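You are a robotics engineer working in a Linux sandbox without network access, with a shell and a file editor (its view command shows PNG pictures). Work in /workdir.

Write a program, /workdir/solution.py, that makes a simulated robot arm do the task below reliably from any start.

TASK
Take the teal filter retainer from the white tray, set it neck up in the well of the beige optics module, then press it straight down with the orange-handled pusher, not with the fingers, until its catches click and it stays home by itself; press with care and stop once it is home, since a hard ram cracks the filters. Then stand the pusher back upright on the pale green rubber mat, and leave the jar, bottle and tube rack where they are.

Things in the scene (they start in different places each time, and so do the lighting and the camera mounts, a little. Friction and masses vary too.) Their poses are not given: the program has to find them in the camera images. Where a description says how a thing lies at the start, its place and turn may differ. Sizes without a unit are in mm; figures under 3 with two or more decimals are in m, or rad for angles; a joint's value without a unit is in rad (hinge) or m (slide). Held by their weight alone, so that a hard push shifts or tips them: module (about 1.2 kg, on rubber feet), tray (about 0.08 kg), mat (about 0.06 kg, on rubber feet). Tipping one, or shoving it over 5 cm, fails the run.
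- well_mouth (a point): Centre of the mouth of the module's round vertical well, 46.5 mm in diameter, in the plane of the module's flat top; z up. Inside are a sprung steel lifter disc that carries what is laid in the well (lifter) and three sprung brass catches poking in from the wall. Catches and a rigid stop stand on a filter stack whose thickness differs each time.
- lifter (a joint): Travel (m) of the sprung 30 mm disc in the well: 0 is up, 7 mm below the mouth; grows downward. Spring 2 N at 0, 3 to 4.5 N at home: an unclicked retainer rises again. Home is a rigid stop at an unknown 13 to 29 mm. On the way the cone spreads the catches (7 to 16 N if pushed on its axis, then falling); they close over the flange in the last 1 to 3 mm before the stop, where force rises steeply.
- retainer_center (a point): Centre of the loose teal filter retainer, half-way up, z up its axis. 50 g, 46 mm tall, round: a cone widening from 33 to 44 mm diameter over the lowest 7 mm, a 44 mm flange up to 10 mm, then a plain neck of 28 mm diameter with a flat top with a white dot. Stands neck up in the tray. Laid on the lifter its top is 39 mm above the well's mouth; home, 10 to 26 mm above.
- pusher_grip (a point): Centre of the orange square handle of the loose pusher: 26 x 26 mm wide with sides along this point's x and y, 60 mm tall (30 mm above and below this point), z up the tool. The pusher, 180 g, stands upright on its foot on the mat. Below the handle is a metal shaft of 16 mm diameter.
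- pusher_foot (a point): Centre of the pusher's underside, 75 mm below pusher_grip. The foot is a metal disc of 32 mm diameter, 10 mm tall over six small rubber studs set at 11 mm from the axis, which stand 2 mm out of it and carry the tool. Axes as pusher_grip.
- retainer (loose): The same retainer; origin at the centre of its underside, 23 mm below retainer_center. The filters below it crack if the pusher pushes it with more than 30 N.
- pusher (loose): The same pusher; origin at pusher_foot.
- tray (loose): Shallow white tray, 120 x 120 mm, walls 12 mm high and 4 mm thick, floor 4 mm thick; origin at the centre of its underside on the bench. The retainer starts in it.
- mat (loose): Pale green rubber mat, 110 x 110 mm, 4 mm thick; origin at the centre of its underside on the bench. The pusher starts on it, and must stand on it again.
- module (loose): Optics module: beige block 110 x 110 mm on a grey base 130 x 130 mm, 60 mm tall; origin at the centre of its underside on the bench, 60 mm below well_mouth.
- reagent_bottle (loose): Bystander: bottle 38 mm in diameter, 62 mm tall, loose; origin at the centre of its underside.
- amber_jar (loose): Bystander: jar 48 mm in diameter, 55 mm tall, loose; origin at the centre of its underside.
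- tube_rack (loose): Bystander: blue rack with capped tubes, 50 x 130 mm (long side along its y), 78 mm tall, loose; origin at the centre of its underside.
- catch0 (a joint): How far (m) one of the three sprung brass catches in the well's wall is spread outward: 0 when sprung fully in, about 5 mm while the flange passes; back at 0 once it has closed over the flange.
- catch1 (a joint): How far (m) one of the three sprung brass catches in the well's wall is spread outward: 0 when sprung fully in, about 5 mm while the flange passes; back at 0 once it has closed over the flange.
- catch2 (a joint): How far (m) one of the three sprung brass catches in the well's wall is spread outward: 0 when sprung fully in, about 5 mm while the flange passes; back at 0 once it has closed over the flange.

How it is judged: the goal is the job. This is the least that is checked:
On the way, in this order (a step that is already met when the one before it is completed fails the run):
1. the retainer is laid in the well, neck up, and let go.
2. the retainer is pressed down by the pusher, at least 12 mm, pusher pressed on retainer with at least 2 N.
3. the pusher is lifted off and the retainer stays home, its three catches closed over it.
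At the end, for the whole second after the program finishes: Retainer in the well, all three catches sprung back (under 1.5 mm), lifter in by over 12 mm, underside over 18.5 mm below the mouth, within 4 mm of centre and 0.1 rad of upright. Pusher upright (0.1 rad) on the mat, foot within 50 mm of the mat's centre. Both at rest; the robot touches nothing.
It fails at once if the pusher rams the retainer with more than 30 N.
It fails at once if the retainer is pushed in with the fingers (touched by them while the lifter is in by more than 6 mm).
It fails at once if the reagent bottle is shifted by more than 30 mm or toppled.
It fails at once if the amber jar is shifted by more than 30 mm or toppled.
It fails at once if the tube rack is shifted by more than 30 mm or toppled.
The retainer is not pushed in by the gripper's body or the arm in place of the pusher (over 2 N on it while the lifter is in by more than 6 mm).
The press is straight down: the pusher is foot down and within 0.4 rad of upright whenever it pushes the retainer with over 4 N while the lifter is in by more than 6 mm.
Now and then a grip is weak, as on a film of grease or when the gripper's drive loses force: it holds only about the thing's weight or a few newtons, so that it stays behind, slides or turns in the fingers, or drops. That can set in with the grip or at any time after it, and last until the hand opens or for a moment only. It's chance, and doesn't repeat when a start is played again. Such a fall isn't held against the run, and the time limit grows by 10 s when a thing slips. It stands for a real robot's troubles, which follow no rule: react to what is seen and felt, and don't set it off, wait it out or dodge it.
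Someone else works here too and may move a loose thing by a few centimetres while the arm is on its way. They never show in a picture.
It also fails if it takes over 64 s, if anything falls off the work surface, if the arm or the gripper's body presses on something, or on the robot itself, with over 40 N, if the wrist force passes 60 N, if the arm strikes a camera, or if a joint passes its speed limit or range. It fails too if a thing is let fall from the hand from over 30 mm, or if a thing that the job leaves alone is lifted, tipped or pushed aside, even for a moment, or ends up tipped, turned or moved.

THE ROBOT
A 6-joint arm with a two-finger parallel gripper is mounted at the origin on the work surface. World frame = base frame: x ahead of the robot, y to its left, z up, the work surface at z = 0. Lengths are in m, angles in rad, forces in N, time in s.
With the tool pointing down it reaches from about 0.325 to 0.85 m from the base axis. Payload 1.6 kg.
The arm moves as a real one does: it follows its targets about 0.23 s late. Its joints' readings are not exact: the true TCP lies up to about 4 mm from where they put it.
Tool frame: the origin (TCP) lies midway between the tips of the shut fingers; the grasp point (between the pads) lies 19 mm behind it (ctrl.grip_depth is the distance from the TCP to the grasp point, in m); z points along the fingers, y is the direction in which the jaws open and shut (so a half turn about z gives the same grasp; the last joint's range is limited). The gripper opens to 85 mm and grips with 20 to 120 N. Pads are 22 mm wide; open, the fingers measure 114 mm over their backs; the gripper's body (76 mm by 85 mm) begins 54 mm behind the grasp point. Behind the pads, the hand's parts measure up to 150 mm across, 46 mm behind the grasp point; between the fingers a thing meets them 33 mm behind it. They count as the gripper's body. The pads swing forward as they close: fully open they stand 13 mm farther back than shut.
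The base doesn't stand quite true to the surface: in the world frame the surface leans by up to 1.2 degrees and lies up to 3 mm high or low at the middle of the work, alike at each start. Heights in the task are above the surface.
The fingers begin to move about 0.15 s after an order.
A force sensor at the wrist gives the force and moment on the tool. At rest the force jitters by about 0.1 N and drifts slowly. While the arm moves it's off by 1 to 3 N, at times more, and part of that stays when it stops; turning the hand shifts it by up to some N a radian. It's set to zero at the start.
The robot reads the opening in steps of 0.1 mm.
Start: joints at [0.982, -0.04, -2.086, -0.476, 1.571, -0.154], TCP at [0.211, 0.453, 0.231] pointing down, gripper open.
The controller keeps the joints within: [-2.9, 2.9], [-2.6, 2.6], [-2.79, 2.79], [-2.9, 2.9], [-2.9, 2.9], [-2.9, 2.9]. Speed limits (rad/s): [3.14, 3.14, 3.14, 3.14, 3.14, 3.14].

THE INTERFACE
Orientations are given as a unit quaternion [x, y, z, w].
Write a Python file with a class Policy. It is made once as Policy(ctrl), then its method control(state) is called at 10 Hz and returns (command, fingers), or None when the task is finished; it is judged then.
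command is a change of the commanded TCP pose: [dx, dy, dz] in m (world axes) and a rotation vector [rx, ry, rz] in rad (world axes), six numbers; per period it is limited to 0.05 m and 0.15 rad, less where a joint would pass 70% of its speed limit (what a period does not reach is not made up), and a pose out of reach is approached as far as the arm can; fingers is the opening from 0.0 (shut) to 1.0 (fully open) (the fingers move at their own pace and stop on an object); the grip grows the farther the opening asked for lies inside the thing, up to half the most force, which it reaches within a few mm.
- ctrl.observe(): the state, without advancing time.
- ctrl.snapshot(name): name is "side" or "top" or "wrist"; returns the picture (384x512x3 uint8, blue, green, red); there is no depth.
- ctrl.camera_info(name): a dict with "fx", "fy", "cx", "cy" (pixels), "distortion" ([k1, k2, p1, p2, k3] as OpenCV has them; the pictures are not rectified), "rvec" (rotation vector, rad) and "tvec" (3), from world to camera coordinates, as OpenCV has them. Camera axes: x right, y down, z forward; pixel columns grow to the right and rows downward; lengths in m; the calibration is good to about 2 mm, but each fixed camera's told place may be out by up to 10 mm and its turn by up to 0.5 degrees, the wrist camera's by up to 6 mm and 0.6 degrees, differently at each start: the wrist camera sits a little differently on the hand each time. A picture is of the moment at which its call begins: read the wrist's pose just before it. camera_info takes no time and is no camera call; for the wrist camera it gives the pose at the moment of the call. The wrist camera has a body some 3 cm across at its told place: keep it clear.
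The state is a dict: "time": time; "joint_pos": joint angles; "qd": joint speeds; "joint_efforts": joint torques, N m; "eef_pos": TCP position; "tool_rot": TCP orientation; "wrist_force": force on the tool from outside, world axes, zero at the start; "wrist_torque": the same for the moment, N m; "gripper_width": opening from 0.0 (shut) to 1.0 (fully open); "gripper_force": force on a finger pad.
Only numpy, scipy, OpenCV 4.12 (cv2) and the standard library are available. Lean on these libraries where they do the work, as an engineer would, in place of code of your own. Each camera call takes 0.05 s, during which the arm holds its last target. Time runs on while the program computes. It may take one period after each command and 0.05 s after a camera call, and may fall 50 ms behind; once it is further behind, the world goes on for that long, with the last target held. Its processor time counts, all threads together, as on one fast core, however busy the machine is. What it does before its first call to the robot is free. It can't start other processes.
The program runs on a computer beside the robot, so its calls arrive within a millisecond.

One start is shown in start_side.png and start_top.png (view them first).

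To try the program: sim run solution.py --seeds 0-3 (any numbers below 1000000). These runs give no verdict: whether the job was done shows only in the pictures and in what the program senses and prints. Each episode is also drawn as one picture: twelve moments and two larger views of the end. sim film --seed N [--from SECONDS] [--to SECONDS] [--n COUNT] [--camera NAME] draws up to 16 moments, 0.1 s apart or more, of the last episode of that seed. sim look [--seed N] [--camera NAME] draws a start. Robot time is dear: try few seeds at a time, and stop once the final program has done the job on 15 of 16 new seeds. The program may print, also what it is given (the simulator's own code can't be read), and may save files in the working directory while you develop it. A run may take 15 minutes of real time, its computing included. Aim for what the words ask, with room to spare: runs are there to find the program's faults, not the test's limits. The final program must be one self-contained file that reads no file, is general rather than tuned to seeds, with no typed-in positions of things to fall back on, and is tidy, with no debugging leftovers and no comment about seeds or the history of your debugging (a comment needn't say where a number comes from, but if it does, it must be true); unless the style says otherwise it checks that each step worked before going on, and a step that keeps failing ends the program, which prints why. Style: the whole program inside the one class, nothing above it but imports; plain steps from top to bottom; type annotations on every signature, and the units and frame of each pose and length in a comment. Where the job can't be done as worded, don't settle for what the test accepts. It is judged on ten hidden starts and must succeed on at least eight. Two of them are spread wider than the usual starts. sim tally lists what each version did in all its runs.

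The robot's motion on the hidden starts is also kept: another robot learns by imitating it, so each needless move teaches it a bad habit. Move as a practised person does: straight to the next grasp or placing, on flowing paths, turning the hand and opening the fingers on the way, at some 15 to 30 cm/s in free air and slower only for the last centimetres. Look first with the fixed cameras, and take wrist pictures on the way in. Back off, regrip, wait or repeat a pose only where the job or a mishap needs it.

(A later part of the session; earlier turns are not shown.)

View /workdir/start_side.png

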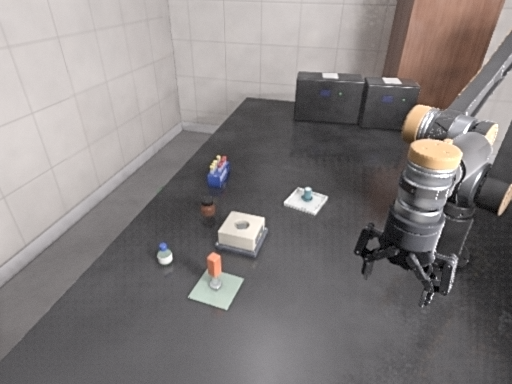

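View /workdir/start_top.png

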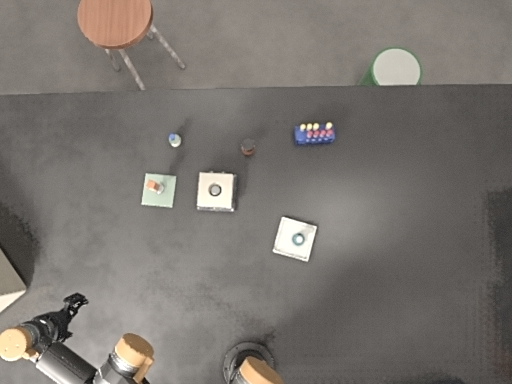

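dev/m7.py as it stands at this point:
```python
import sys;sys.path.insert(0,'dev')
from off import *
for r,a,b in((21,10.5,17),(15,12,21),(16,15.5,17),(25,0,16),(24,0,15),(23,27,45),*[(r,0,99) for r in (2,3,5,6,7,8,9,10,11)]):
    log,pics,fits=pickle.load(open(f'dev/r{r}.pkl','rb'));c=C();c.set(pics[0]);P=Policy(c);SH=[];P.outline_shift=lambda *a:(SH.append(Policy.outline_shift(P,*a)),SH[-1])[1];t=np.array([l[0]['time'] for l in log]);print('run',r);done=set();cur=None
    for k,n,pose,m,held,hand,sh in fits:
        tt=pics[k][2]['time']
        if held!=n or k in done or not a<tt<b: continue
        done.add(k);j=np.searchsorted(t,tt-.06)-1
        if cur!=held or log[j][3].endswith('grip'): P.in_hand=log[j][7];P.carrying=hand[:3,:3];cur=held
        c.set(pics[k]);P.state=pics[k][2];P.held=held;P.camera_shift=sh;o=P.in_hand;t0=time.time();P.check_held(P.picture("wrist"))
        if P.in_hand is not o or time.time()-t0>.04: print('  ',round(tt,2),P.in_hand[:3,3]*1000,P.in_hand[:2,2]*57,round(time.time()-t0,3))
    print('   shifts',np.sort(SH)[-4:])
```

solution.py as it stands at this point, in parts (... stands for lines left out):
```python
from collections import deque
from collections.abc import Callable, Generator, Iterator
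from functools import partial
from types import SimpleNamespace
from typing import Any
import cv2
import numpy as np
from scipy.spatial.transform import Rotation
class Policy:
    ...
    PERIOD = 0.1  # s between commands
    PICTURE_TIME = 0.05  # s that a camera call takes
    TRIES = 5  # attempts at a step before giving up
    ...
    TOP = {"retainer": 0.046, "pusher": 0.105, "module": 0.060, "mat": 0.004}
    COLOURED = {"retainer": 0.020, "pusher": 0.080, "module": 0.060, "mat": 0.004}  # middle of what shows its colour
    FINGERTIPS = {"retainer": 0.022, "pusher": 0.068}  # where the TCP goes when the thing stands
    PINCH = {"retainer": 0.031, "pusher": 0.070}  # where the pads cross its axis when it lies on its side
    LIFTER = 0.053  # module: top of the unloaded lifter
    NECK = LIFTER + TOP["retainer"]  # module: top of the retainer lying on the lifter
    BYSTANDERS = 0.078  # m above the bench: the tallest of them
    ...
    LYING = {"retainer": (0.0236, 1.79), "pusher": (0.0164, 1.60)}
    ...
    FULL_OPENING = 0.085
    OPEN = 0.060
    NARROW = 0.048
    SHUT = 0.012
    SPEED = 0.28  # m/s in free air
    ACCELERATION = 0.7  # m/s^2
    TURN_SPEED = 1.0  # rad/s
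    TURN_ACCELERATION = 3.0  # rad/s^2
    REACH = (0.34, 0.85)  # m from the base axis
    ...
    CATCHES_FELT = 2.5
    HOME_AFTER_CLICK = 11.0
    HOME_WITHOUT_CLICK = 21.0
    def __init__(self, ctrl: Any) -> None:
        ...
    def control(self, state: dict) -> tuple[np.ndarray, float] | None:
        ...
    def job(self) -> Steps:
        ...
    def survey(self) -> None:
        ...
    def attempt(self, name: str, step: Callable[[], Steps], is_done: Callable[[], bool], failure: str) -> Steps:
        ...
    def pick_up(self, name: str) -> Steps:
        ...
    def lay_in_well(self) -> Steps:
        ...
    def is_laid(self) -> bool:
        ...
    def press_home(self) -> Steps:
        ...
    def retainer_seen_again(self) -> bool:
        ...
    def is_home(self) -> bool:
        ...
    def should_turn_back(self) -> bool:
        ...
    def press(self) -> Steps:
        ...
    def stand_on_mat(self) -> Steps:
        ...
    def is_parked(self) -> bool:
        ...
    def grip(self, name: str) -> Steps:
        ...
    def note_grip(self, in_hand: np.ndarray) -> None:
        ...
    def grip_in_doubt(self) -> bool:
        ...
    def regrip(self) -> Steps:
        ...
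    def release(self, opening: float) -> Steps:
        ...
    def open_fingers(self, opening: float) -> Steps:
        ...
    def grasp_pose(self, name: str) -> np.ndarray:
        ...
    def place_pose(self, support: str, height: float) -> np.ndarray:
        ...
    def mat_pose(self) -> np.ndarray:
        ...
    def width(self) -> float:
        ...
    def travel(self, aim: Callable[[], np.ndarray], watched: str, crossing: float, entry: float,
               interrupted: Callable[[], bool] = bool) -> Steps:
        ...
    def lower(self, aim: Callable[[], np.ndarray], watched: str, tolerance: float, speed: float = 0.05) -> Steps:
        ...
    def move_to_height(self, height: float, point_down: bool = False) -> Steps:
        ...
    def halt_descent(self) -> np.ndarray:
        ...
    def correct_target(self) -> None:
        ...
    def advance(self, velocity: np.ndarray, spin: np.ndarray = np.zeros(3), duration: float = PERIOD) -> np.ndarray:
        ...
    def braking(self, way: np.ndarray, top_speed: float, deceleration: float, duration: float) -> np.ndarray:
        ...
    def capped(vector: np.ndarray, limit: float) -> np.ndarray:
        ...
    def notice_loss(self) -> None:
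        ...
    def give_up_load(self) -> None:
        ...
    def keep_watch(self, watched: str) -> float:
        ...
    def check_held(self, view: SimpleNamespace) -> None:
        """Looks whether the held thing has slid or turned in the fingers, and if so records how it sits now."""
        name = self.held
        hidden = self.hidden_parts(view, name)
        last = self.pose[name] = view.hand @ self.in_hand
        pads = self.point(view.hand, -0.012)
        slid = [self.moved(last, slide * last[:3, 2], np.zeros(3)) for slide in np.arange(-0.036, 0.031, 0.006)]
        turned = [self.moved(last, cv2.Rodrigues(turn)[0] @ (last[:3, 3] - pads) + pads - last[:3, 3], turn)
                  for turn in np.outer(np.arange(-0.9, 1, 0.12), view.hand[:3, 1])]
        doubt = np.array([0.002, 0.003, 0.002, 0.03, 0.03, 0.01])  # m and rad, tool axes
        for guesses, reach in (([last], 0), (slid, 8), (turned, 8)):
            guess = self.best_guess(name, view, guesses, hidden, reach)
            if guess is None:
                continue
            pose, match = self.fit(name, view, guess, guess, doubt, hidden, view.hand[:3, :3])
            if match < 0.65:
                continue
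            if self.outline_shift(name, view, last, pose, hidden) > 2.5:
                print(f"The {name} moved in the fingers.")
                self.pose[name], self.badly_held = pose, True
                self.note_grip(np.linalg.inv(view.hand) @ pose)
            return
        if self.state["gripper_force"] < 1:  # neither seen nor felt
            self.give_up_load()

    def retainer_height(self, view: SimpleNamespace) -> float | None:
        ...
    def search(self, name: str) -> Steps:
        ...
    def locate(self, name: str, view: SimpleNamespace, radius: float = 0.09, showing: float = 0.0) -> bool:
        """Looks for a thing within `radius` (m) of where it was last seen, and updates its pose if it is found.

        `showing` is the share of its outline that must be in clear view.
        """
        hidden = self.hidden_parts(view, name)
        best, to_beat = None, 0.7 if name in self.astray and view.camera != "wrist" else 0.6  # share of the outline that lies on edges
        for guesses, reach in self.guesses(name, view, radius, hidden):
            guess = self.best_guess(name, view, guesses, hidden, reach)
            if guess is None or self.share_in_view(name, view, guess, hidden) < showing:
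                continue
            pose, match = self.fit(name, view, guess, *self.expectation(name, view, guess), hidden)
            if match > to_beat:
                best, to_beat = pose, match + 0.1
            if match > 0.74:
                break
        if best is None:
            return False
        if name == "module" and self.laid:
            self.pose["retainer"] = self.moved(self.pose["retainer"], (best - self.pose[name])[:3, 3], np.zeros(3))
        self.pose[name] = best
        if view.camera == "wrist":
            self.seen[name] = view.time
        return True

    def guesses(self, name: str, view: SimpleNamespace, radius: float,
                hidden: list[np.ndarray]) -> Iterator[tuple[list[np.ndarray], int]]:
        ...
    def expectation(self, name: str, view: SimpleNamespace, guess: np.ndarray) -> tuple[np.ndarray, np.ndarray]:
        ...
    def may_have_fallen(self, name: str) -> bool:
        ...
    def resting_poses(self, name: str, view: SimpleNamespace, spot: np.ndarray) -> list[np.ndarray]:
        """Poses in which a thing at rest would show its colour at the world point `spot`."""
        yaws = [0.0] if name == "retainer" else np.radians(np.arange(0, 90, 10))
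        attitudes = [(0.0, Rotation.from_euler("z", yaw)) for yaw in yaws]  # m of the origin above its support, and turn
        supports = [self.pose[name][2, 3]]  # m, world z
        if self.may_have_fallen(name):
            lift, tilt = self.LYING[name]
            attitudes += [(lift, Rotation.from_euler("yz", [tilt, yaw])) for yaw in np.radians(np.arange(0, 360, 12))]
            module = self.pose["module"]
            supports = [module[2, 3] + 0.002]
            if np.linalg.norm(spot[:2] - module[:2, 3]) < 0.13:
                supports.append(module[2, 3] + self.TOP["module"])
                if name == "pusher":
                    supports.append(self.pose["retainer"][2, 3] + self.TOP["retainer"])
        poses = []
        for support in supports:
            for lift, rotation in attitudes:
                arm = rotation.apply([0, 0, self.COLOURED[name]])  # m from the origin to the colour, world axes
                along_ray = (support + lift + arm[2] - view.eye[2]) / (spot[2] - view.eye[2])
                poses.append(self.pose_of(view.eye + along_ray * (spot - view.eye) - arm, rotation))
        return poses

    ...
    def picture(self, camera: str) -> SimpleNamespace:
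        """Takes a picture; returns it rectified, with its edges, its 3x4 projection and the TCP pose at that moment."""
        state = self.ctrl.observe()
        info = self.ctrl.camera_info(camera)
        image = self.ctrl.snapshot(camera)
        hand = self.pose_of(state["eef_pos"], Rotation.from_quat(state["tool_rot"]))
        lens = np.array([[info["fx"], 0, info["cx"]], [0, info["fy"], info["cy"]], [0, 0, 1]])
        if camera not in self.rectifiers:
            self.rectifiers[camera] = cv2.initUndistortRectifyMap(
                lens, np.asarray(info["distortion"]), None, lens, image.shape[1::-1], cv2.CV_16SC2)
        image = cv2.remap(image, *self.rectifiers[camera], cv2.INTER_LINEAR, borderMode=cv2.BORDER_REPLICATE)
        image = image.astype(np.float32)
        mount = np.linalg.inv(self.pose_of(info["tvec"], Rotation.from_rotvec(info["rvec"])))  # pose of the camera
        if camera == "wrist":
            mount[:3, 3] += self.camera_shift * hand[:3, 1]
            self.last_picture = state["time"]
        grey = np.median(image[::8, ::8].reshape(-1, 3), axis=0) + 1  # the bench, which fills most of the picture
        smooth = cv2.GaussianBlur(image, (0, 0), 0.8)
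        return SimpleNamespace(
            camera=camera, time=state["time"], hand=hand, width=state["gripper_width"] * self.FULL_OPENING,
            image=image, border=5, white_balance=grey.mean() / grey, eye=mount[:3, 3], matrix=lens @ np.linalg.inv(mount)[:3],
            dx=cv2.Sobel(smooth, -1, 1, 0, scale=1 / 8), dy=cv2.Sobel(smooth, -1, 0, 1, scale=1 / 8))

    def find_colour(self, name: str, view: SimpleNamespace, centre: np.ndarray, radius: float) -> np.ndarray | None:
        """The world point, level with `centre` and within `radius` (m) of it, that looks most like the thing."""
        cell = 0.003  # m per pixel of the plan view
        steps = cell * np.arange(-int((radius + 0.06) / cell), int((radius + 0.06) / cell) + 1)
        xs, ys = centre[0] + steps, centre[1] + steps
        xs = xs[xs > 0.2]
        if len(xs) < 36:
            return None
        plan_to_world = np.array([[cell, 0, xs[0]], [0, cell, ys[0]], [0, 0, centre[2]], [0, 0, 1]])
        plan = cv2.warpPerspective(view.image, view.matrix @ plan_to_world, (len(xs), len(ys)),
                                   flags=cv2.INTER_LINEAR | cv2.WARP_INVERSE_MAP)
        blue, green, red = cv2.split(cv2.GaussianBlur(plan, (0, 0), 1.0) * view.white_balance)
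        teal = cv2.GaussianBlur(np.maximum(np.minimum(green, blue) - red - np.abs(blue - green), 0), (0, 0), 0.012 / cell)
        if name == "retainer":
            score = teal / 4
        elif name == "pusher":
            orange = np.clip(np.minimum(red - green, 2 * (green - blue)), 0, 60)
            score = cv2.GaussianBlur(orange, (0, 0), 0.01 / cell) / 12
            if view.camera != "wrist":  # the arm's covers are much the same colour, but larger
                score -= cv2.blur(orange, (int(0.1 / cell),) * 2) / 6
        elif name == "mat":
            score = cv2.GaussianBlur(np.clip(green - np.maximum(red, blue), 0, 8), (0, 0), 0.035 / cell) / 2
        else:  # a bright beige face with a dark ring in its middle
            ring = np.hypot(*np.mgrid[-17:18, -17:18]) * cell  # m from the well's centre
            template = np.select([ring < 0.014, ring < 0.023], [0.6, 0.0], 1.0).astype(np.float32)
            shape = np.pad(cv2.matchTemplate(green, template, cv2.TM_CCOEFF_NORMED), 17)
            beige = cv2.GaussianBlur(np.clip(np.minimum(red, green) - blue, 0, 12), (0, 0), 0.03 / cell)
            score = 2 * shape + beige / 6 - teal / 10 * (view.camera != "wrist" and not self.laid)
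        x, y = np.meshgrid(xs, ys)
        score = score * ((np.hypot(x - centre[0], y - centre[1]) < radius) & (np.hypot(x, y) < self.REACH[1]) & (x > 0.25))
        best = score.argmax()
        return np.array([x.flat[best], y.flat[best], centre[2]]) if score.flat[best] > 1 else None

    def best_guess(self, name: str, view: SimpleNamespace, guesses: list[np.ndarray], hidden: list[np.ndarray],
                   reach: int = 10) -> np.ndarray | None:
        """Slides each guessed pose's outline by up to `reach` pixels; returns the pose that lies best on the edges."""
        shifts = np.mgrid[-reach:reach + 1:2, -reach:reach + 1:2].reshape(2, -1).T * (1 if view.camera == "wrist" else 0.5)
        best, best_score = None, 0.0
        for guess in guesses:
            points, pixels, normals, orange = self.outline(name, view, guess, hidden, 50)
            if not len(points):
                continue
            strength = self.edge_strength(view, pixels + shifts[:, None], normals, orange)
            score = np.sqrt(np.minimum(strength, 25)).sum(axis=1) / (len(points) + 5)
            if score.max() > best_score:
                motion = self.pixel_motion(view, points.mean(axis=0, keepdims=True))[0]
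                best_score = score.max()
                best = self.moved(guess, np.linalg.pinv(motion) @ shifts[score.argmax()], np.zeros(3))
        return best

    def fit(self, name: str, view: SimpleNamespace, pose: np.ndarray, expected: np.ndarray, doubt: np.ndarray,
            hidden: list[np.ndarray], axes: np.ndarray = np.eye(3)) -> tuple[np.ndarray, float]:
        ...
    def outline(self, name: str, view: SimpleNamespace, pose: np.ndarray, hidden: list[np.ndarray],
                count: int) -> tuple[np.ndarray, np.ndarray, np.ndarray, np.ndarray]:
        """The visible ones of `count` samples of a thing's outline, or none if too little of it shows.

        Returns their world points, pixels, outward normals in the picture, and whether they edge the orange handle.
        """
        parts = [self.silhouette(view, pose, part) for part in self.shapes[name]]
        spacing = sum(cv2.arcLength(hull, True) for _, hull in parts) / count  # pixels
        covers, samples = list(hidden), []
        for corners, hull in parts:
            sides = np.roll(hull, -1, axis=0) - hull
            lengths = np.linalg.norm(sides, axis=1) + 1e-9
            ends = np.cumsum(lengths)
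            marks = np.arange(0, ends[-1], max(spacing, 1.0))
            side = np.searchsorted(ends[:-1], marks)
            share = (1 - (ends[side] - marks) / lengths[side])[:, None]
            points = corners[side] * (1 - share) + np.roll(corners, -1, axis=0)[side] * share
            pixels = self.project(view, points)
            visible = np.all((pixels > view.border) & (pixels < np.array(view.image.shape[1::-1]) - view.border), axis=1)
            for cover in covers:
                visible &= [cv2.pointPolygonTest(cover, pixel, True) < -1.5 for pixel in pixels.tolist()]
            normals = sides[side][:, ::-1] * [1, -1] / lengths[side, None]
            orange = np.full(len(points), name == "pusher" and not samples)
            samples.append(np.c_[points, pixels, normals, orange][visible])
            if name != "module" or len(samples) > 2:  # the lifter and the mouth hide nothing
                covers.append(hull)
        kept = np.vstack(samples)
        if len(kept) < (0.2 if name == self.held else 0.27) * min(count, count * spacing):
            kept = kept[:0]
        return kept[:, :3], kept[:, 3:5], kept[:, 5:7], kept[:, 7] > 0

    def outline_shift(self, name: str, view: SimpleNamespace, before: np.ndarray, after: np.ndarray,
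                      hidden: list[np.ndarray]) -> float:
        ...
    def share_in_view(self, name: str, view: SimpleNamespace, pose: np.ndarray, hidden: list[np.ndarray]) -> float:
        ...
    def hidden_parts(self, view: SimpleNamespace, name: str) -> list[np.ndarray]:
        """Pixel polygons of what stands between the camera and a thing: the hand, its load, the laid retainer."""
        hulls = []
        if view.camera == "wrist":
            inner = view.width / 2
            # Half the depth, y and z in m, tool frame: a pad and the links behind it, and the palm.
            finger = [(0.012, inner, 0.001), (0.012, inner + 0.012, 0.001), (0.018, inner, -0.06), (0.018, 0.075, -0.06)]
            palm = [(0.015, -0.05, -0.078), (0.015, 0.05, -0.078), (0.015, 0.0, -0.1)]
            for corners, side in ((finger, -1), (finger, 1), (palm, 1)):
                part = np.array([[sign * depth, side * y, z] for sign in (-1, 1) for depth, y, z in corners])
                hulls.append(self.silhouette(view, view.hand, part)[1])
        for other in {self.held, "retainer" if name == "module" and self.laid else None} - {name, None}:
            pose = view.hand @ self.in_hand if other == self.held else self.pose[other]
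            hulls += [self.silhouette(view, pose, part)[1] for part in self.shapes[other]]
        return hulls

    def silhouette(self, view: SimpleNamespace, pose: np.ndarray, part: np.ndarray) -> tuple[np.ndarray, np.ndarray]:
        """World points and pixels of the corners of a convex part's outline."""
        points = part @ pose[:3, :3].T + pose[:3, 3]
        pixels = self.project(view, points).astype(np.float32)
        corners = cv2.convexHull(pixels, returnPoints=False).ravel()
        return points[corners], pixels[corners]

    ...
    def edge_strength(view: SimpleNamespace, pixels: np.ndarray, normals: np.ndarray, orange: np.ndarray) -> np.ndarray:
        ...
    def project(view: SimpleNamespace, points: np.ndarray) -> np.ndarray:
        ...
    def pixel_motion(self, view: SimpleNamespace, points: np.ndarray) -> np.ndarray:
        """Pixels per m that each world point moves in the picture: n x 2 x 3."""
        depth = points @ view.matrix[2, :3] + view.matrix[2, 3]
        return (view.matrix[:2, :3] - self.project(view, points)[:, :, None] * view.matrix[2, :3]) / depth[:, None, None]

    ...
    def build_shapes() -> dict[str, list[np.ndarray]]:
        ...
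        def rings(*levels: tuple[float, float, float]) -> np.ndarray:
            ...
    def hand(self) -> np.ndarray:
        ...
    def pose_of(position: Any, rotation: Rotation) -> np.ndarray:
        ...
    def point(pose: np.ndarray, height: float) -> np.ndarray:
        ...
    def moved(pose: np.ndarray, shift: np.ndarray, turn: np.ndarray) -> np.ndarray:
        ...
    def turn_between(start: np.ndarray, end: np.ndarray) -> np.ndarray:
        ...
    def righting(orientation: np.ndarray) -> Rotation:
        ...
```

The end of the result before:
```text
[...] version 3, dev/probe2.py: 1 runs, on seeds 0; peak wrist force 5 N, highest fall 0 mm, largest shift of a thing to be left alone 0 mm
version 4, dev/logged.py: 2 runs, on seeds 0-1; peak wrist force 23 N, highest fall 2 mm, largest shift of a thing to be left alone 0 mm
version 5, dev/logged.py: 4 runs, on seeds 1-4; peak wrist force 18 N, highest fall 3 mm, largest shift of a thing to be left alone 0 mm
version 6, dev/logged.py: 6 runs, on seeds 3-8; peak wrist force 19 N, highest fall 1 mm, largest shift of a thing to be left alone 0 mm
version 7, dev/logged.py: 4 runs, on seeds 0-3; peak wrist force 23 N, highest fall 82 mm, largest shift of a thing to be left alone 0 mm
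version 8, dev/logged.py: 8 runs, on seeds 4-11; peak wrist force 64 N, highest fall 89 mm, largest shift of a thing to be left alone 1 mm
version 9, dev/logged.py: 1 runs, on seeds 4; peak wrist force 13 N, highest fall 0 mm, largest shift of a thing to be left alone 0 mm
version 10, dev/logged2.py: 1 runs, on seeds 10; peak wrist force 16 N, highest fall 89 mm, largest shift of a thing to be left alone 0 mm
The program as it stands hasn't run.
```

```bash
cd /workdir && python3 - <<'E'
s=open('solution.py').read()
def rep(a,b):
    global s
    assert s.count(a)==1,a
    s=s.replace(a,b)
rep("pose, hidden) > 2.5:\n","pose, hidden) > 5:  # pixels\n")
rep("""        best, to_beat = None, 0.7 if name in self.astray and view.camera != "wrist" else 0.6  # share of the outline that lies on edges
""","""        best = None
        to_beat = 0.7 if name in self.astray and view.camera != "wrist" else 0.6  # share of the outline lying on edges
""")
rep("""            image=image, border=5, white_balance=grey.mean() / grey, eye=mount[:3, 3], matrix=lens @ np.linalg.inv(mount)[:3],
""","""            image=image, border=5, white_balance=grey.mean() / grey,
            eye=mount[:3, 3], matrix=lens @ np.linalg.inv(mount)[:3],
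""")
rep("""        teal = cv2.GaussianBlur(np.maximum(np.minimum(green, blue) - red - np.abs(blue - green), 0), (0, 0), 0.012 / cell)
""","""        teal = np.maximum(np.minimum(green, blue) - red - np.abs(blue - green), 0)
        teal = cv2.GaussianBlur(teal, (0, 0), 0.012 / cell)
""")
rep("""        score = score * ((np.hypot(x - centre[0], y - centre[1]) < radius) & (np.hypot(x, y) < self.REACH[1]) & (x > 0.25))
""","""        within_reach = (np.hypot(x, y) < self.REACH[1]) & (x > 0.25)
        score = score * (within_reach & (np.hypot(x - centre[0], y - centre[1]) < radius))
""")
rep("""        shifts = np.mgrid[-reach:reach + 1:2, -reach:reach + 1:2].reshape(2, -1).T * (1 if view.camera == "wrist" else 0.5)
""","""        scale = 1 if view.camera == "wrist" else 0.5  # things show smaller from the fixed cameras
        shifts = scale * np.mgrid[-reach:reach + 1:2, -reach:reach + 1:2].reshape(2, -1).T
""")
open('solution.py','w').write(s)
E
awk 'length>120{print FILENAME": "FNR": "length}' solution.py; python3 dev/m7.py 2>&1 | head -120; cat dev/wrap.txt
```

```text
solution.py: 622: 121
solution.py: 767: 121
solution.py: 800: 121
solution.py: 838: 121
run 21
The pusher moved in the fingers.
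   10.6 [ 1.1  0.2 75. ] [-1.2  1.3] 0.035
   11.35 [ 1.1  0.2 75. ] [-1.2  1.3] 0.043
   12.3 [ 1.1  0.2 75. ] [-1.2  1.3] 0.043
   13.05 [ 1.1  0.2 75. ] [-1.2  1.3] 0.043
   13.6 [ 1.1  0.2 75. ] [-1.2  1.3] 0.043
   13.85 [ 1.1  0.2 75. ] [-1.2  1.3] 0.043
   14.1 [ 1.1  0.2 75. ] [-1.2  1.3] 0.044
   14.35 [ 1.1  0.2 75. ] [-1.2  1.3] 0.044
   14.6 [ 1.1  0.2 75. ] [-1.2  1.3] 0.045
   14.85 [ 1.1  0.2 75. ] [-1.2  1.3] 0.043
   15.1 [ 1.1  0.2 75. ] [-1.2  1.3] 0.045
   shifts [9.3]
run 15
The pusher moved in the fingers.
   20.65 [-1.7  0.8 38.8] [1.4 0.6] 0.046
   shifts [24.9]
run 16
The pusher moved in the fingers.
   15.9 [-1.8  0.1 75.8] [2.  0.9] 0.041
   shifts [0.7 1.1 1.3 8.4]
run 25
   shifts [2.3 2.3 2.3 2.3]
run 24
   shifts [1.3 2.  2.2 2.6]
run 23
   shifts [2.3 2.3 2.4 2.4]
run 2
   shifts [1.7 1.8 1.8 2. ]
run 3
   shifts [2.3 2.4 2.4 2.7]
run 5
   shifts [2.  2.  2.1 2.2]
run 6
   shifts [2.4 2.5 2.7 2.9]
run 7
   shifts [2.6 2.7 2.8 3. ]
run 8
The pusher moved in the fingers.
   10.6 [ 0.4 -0.  69.8] [0.7 1. ] 0.011
   shifts [4.1 4.4 4.5 5.2]
run 9
   shifts [1.5 2.2 2.4 2.6]
run 10
The pusher moved in the fingers.
   9.25 [ -2.9   0.8 104.6] [0.6 0.6] 0.055
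The pusher moved in the fingers.
   11.1 [-4.7 -1.6 79.3] [0.3 1. ] 0.057
The pusher moved in the fingers.
   16.55 [ 0.6 -0.3 70.3] [-0.9  0.8] 0.025
   shifts [ 3.8  8.1 25.8 35.2]
run 11
   shifts [2.5 2.5 2.5 2.7]


import pickle as _pk, os as _os, time as _tm, traceback as _tb
_Base = Policy
class _Ctrl:
    def __init__(s, c, o): s.c, s.o, s.grip_depth = c, o, c.grip_depth
    def observe(s): s.st = s.c.observe(); return s.st
    def camera_info(s, n): s.i = s.c.camera_info(n); return s.i
    def snapshot(s, n):
        im = s.c.snapshot(n); s.o.pics.append((s.o.phase(), n, s.st, s.i, im if len(s.o.pics) < 105 else s.o.pics[0][4])); return im
class Policy(_Base):
    def __init__(s, ctrl):
        s.log, s.pics, s.fits, s.ph = [], [], [], ''
        k = 0
        while True:
            try: _os.close(_os.open(f'/workdir/dev/r{k}.pkl', _os.O_CREAT | _os.O_EXCL)); break
            except FileExistsError: k += 1
        s.fn = f'/workdir/dev/r{k}.pkl'; print(s.fn); s.line = ''
        _Base.__init__(s, _Ctrl(ctrl, s))
    def phase(s): return s.ph
    def fit(s, name, view, *a, **k):
        r = _Base.fit(s, name, view, *a, **k)
        s.fits.append((len(s.pics) - 1, name, r[0], r[1], s.held, view.hand, s.camera_shift)); return r
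    def control(s, state):
        t = _tm.process_time()
        try: r = _Base.control(s, state)
        except Exception: _tb.print_exc(); r = None
        g, names = s.steps, []
        while g is not None and hasattr(g, 'gi_yieldfrom'):
            names.append(g.__name__); g = g.gi_yieldfrom
        ph = "/".join(names[2:]) or "-"
        if ph != s.ph:
            a = ph.split('/')
            s.line += (f' | {state["time"]:.1f} {ph}' if a[0] != s.ph.split('/')[0] else f' {a[-1]}')
        s.ph = ph
        s.log.append((state, s.target.copy(), s.opening, ph, _tm.process_time() - t, s.resting_force, {k: v.copy() for k, v in s.pose.items()}, s.in_hand.copy()))
        if r is None: print(s.line)
        if r is None or len(s.log) % 100 == 0 and len(s.log)>300: _pk.dump((s.log, s.pics, s.fits), open(s.fn, 'wb'))
        return r
```

```bash
cd /workdir && python3 - <<'E'
s=open('solution.py').read()
def rep(a,b):
    global s
    assert s.count(a)==1,a
    s=s.replace(a,b)
rep("> 5:  # pixels","> 6:  # pixels")
rep("# m of the origin above its support, and turn","# origin above its support (m), and turn")
rep("""            visible = np.all((pixels > view.border) & (pixels < np.array(view.image.shape[1::-1]) - view.border), axis=1)
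""","""            visible = np.all((pixels > view.border) & (pixels < size - view.border), axis=1)
""")
rep("""        covers, samples = list(hidden), []
""","""        size = np.array(view.image.shape[1::-1])  # pixels
        covers, samples = list(hidden), []
""")
rep("""            finger = [(0.012, inner, 0.001), (0.012, inner + 0.012, 0.001), (0.018, inner, -0.06), (0.018, 0.075, -0.06)]
""","""            finger = [(0.012, inner, 0.001), (0.012, inner + 0.012, 0.001),
                      (0.018, inner, -0.06), (0.018, 0.075, -0.06)]
""")
rep("""        return (view.matrix[:2, :3] - self.project(view, points)[:, :, None] * view.matrix[2, :3]) / depth[:, None, None]
""","""        pixels = self.project(view, points)
        return (view.matrix[:2, :3] - pixels[:, :, None] * view.matrix[2, :3]) / depth[:, None, None]
""")
open('solution.py','w').write(s)
E
awk 'length>120{print FILENAME": "FNR": "length}' solution.py; time sim run solution.py --seeds 100-103
```

```text
seed 100: ran (21.38 s, 0.28 s of it while the program computed)
  peaks (forces smoothed over 0.04 s; joint_speed as a share of its limit): {'wrist_N': 15.04, 'joint_speed': 0.31}
  printed:
    Done: the retainer is home and the pusher stands on the mat.
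seed 101: ran (21.47 s, 0.07 s of it while the program computed)
  peaks (forces smoothed over 0.04 s; joint_speed as a share of its limit): {'wrist_N': 13.2, 'joint_speed': 0.3}
  printed:
    Done: the retainer is home and the pusher stands on the mat.
seed 102: ran (22.54 s, 0.24 s of it while the program computed)
  peaks (forces smoothed over 0.04 s; joint_speed as a share of its limit): {'wrist_N': 17.35, 'joint_speed': 0.25}; upsets: ['module was moved 26 mm at 1.8 s']
  printed:
    Done: the retainer is home and the pusher stands on the mat.
seed 103: ran (20.05 s, 0.2 s of it while the program computed)
  peaks (forces smoothed over 0.04 s; joint_speed as a share of its limit): {'wrist_N': 14.94, 'joint_speed': 0.42}; upsets: ['module was moved 18 mm at 4.1 s']
  printed:
    Done: the retainer is home and the pusher stands on the mat.
seed 100 drawn, picture: /workdir/pics/film_34_100.png
seed 101 drawn, picture: /workdir/pics/film_34_101.png
seed 102 drawn, picture: /workdir/pics/film_34_102.png
seed 103 drawn, picture: /workdir/pics/film_34_103.png
4 run

real	0m58.733s
user	0m0.034s
sys	0m0.004s
```

View /workdir/pics/film_34_100.png

View /workdir/pics/film_34_101.png

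View /workdir/pics/film_34_102.png

View /workdir/pics/film_34_103.png

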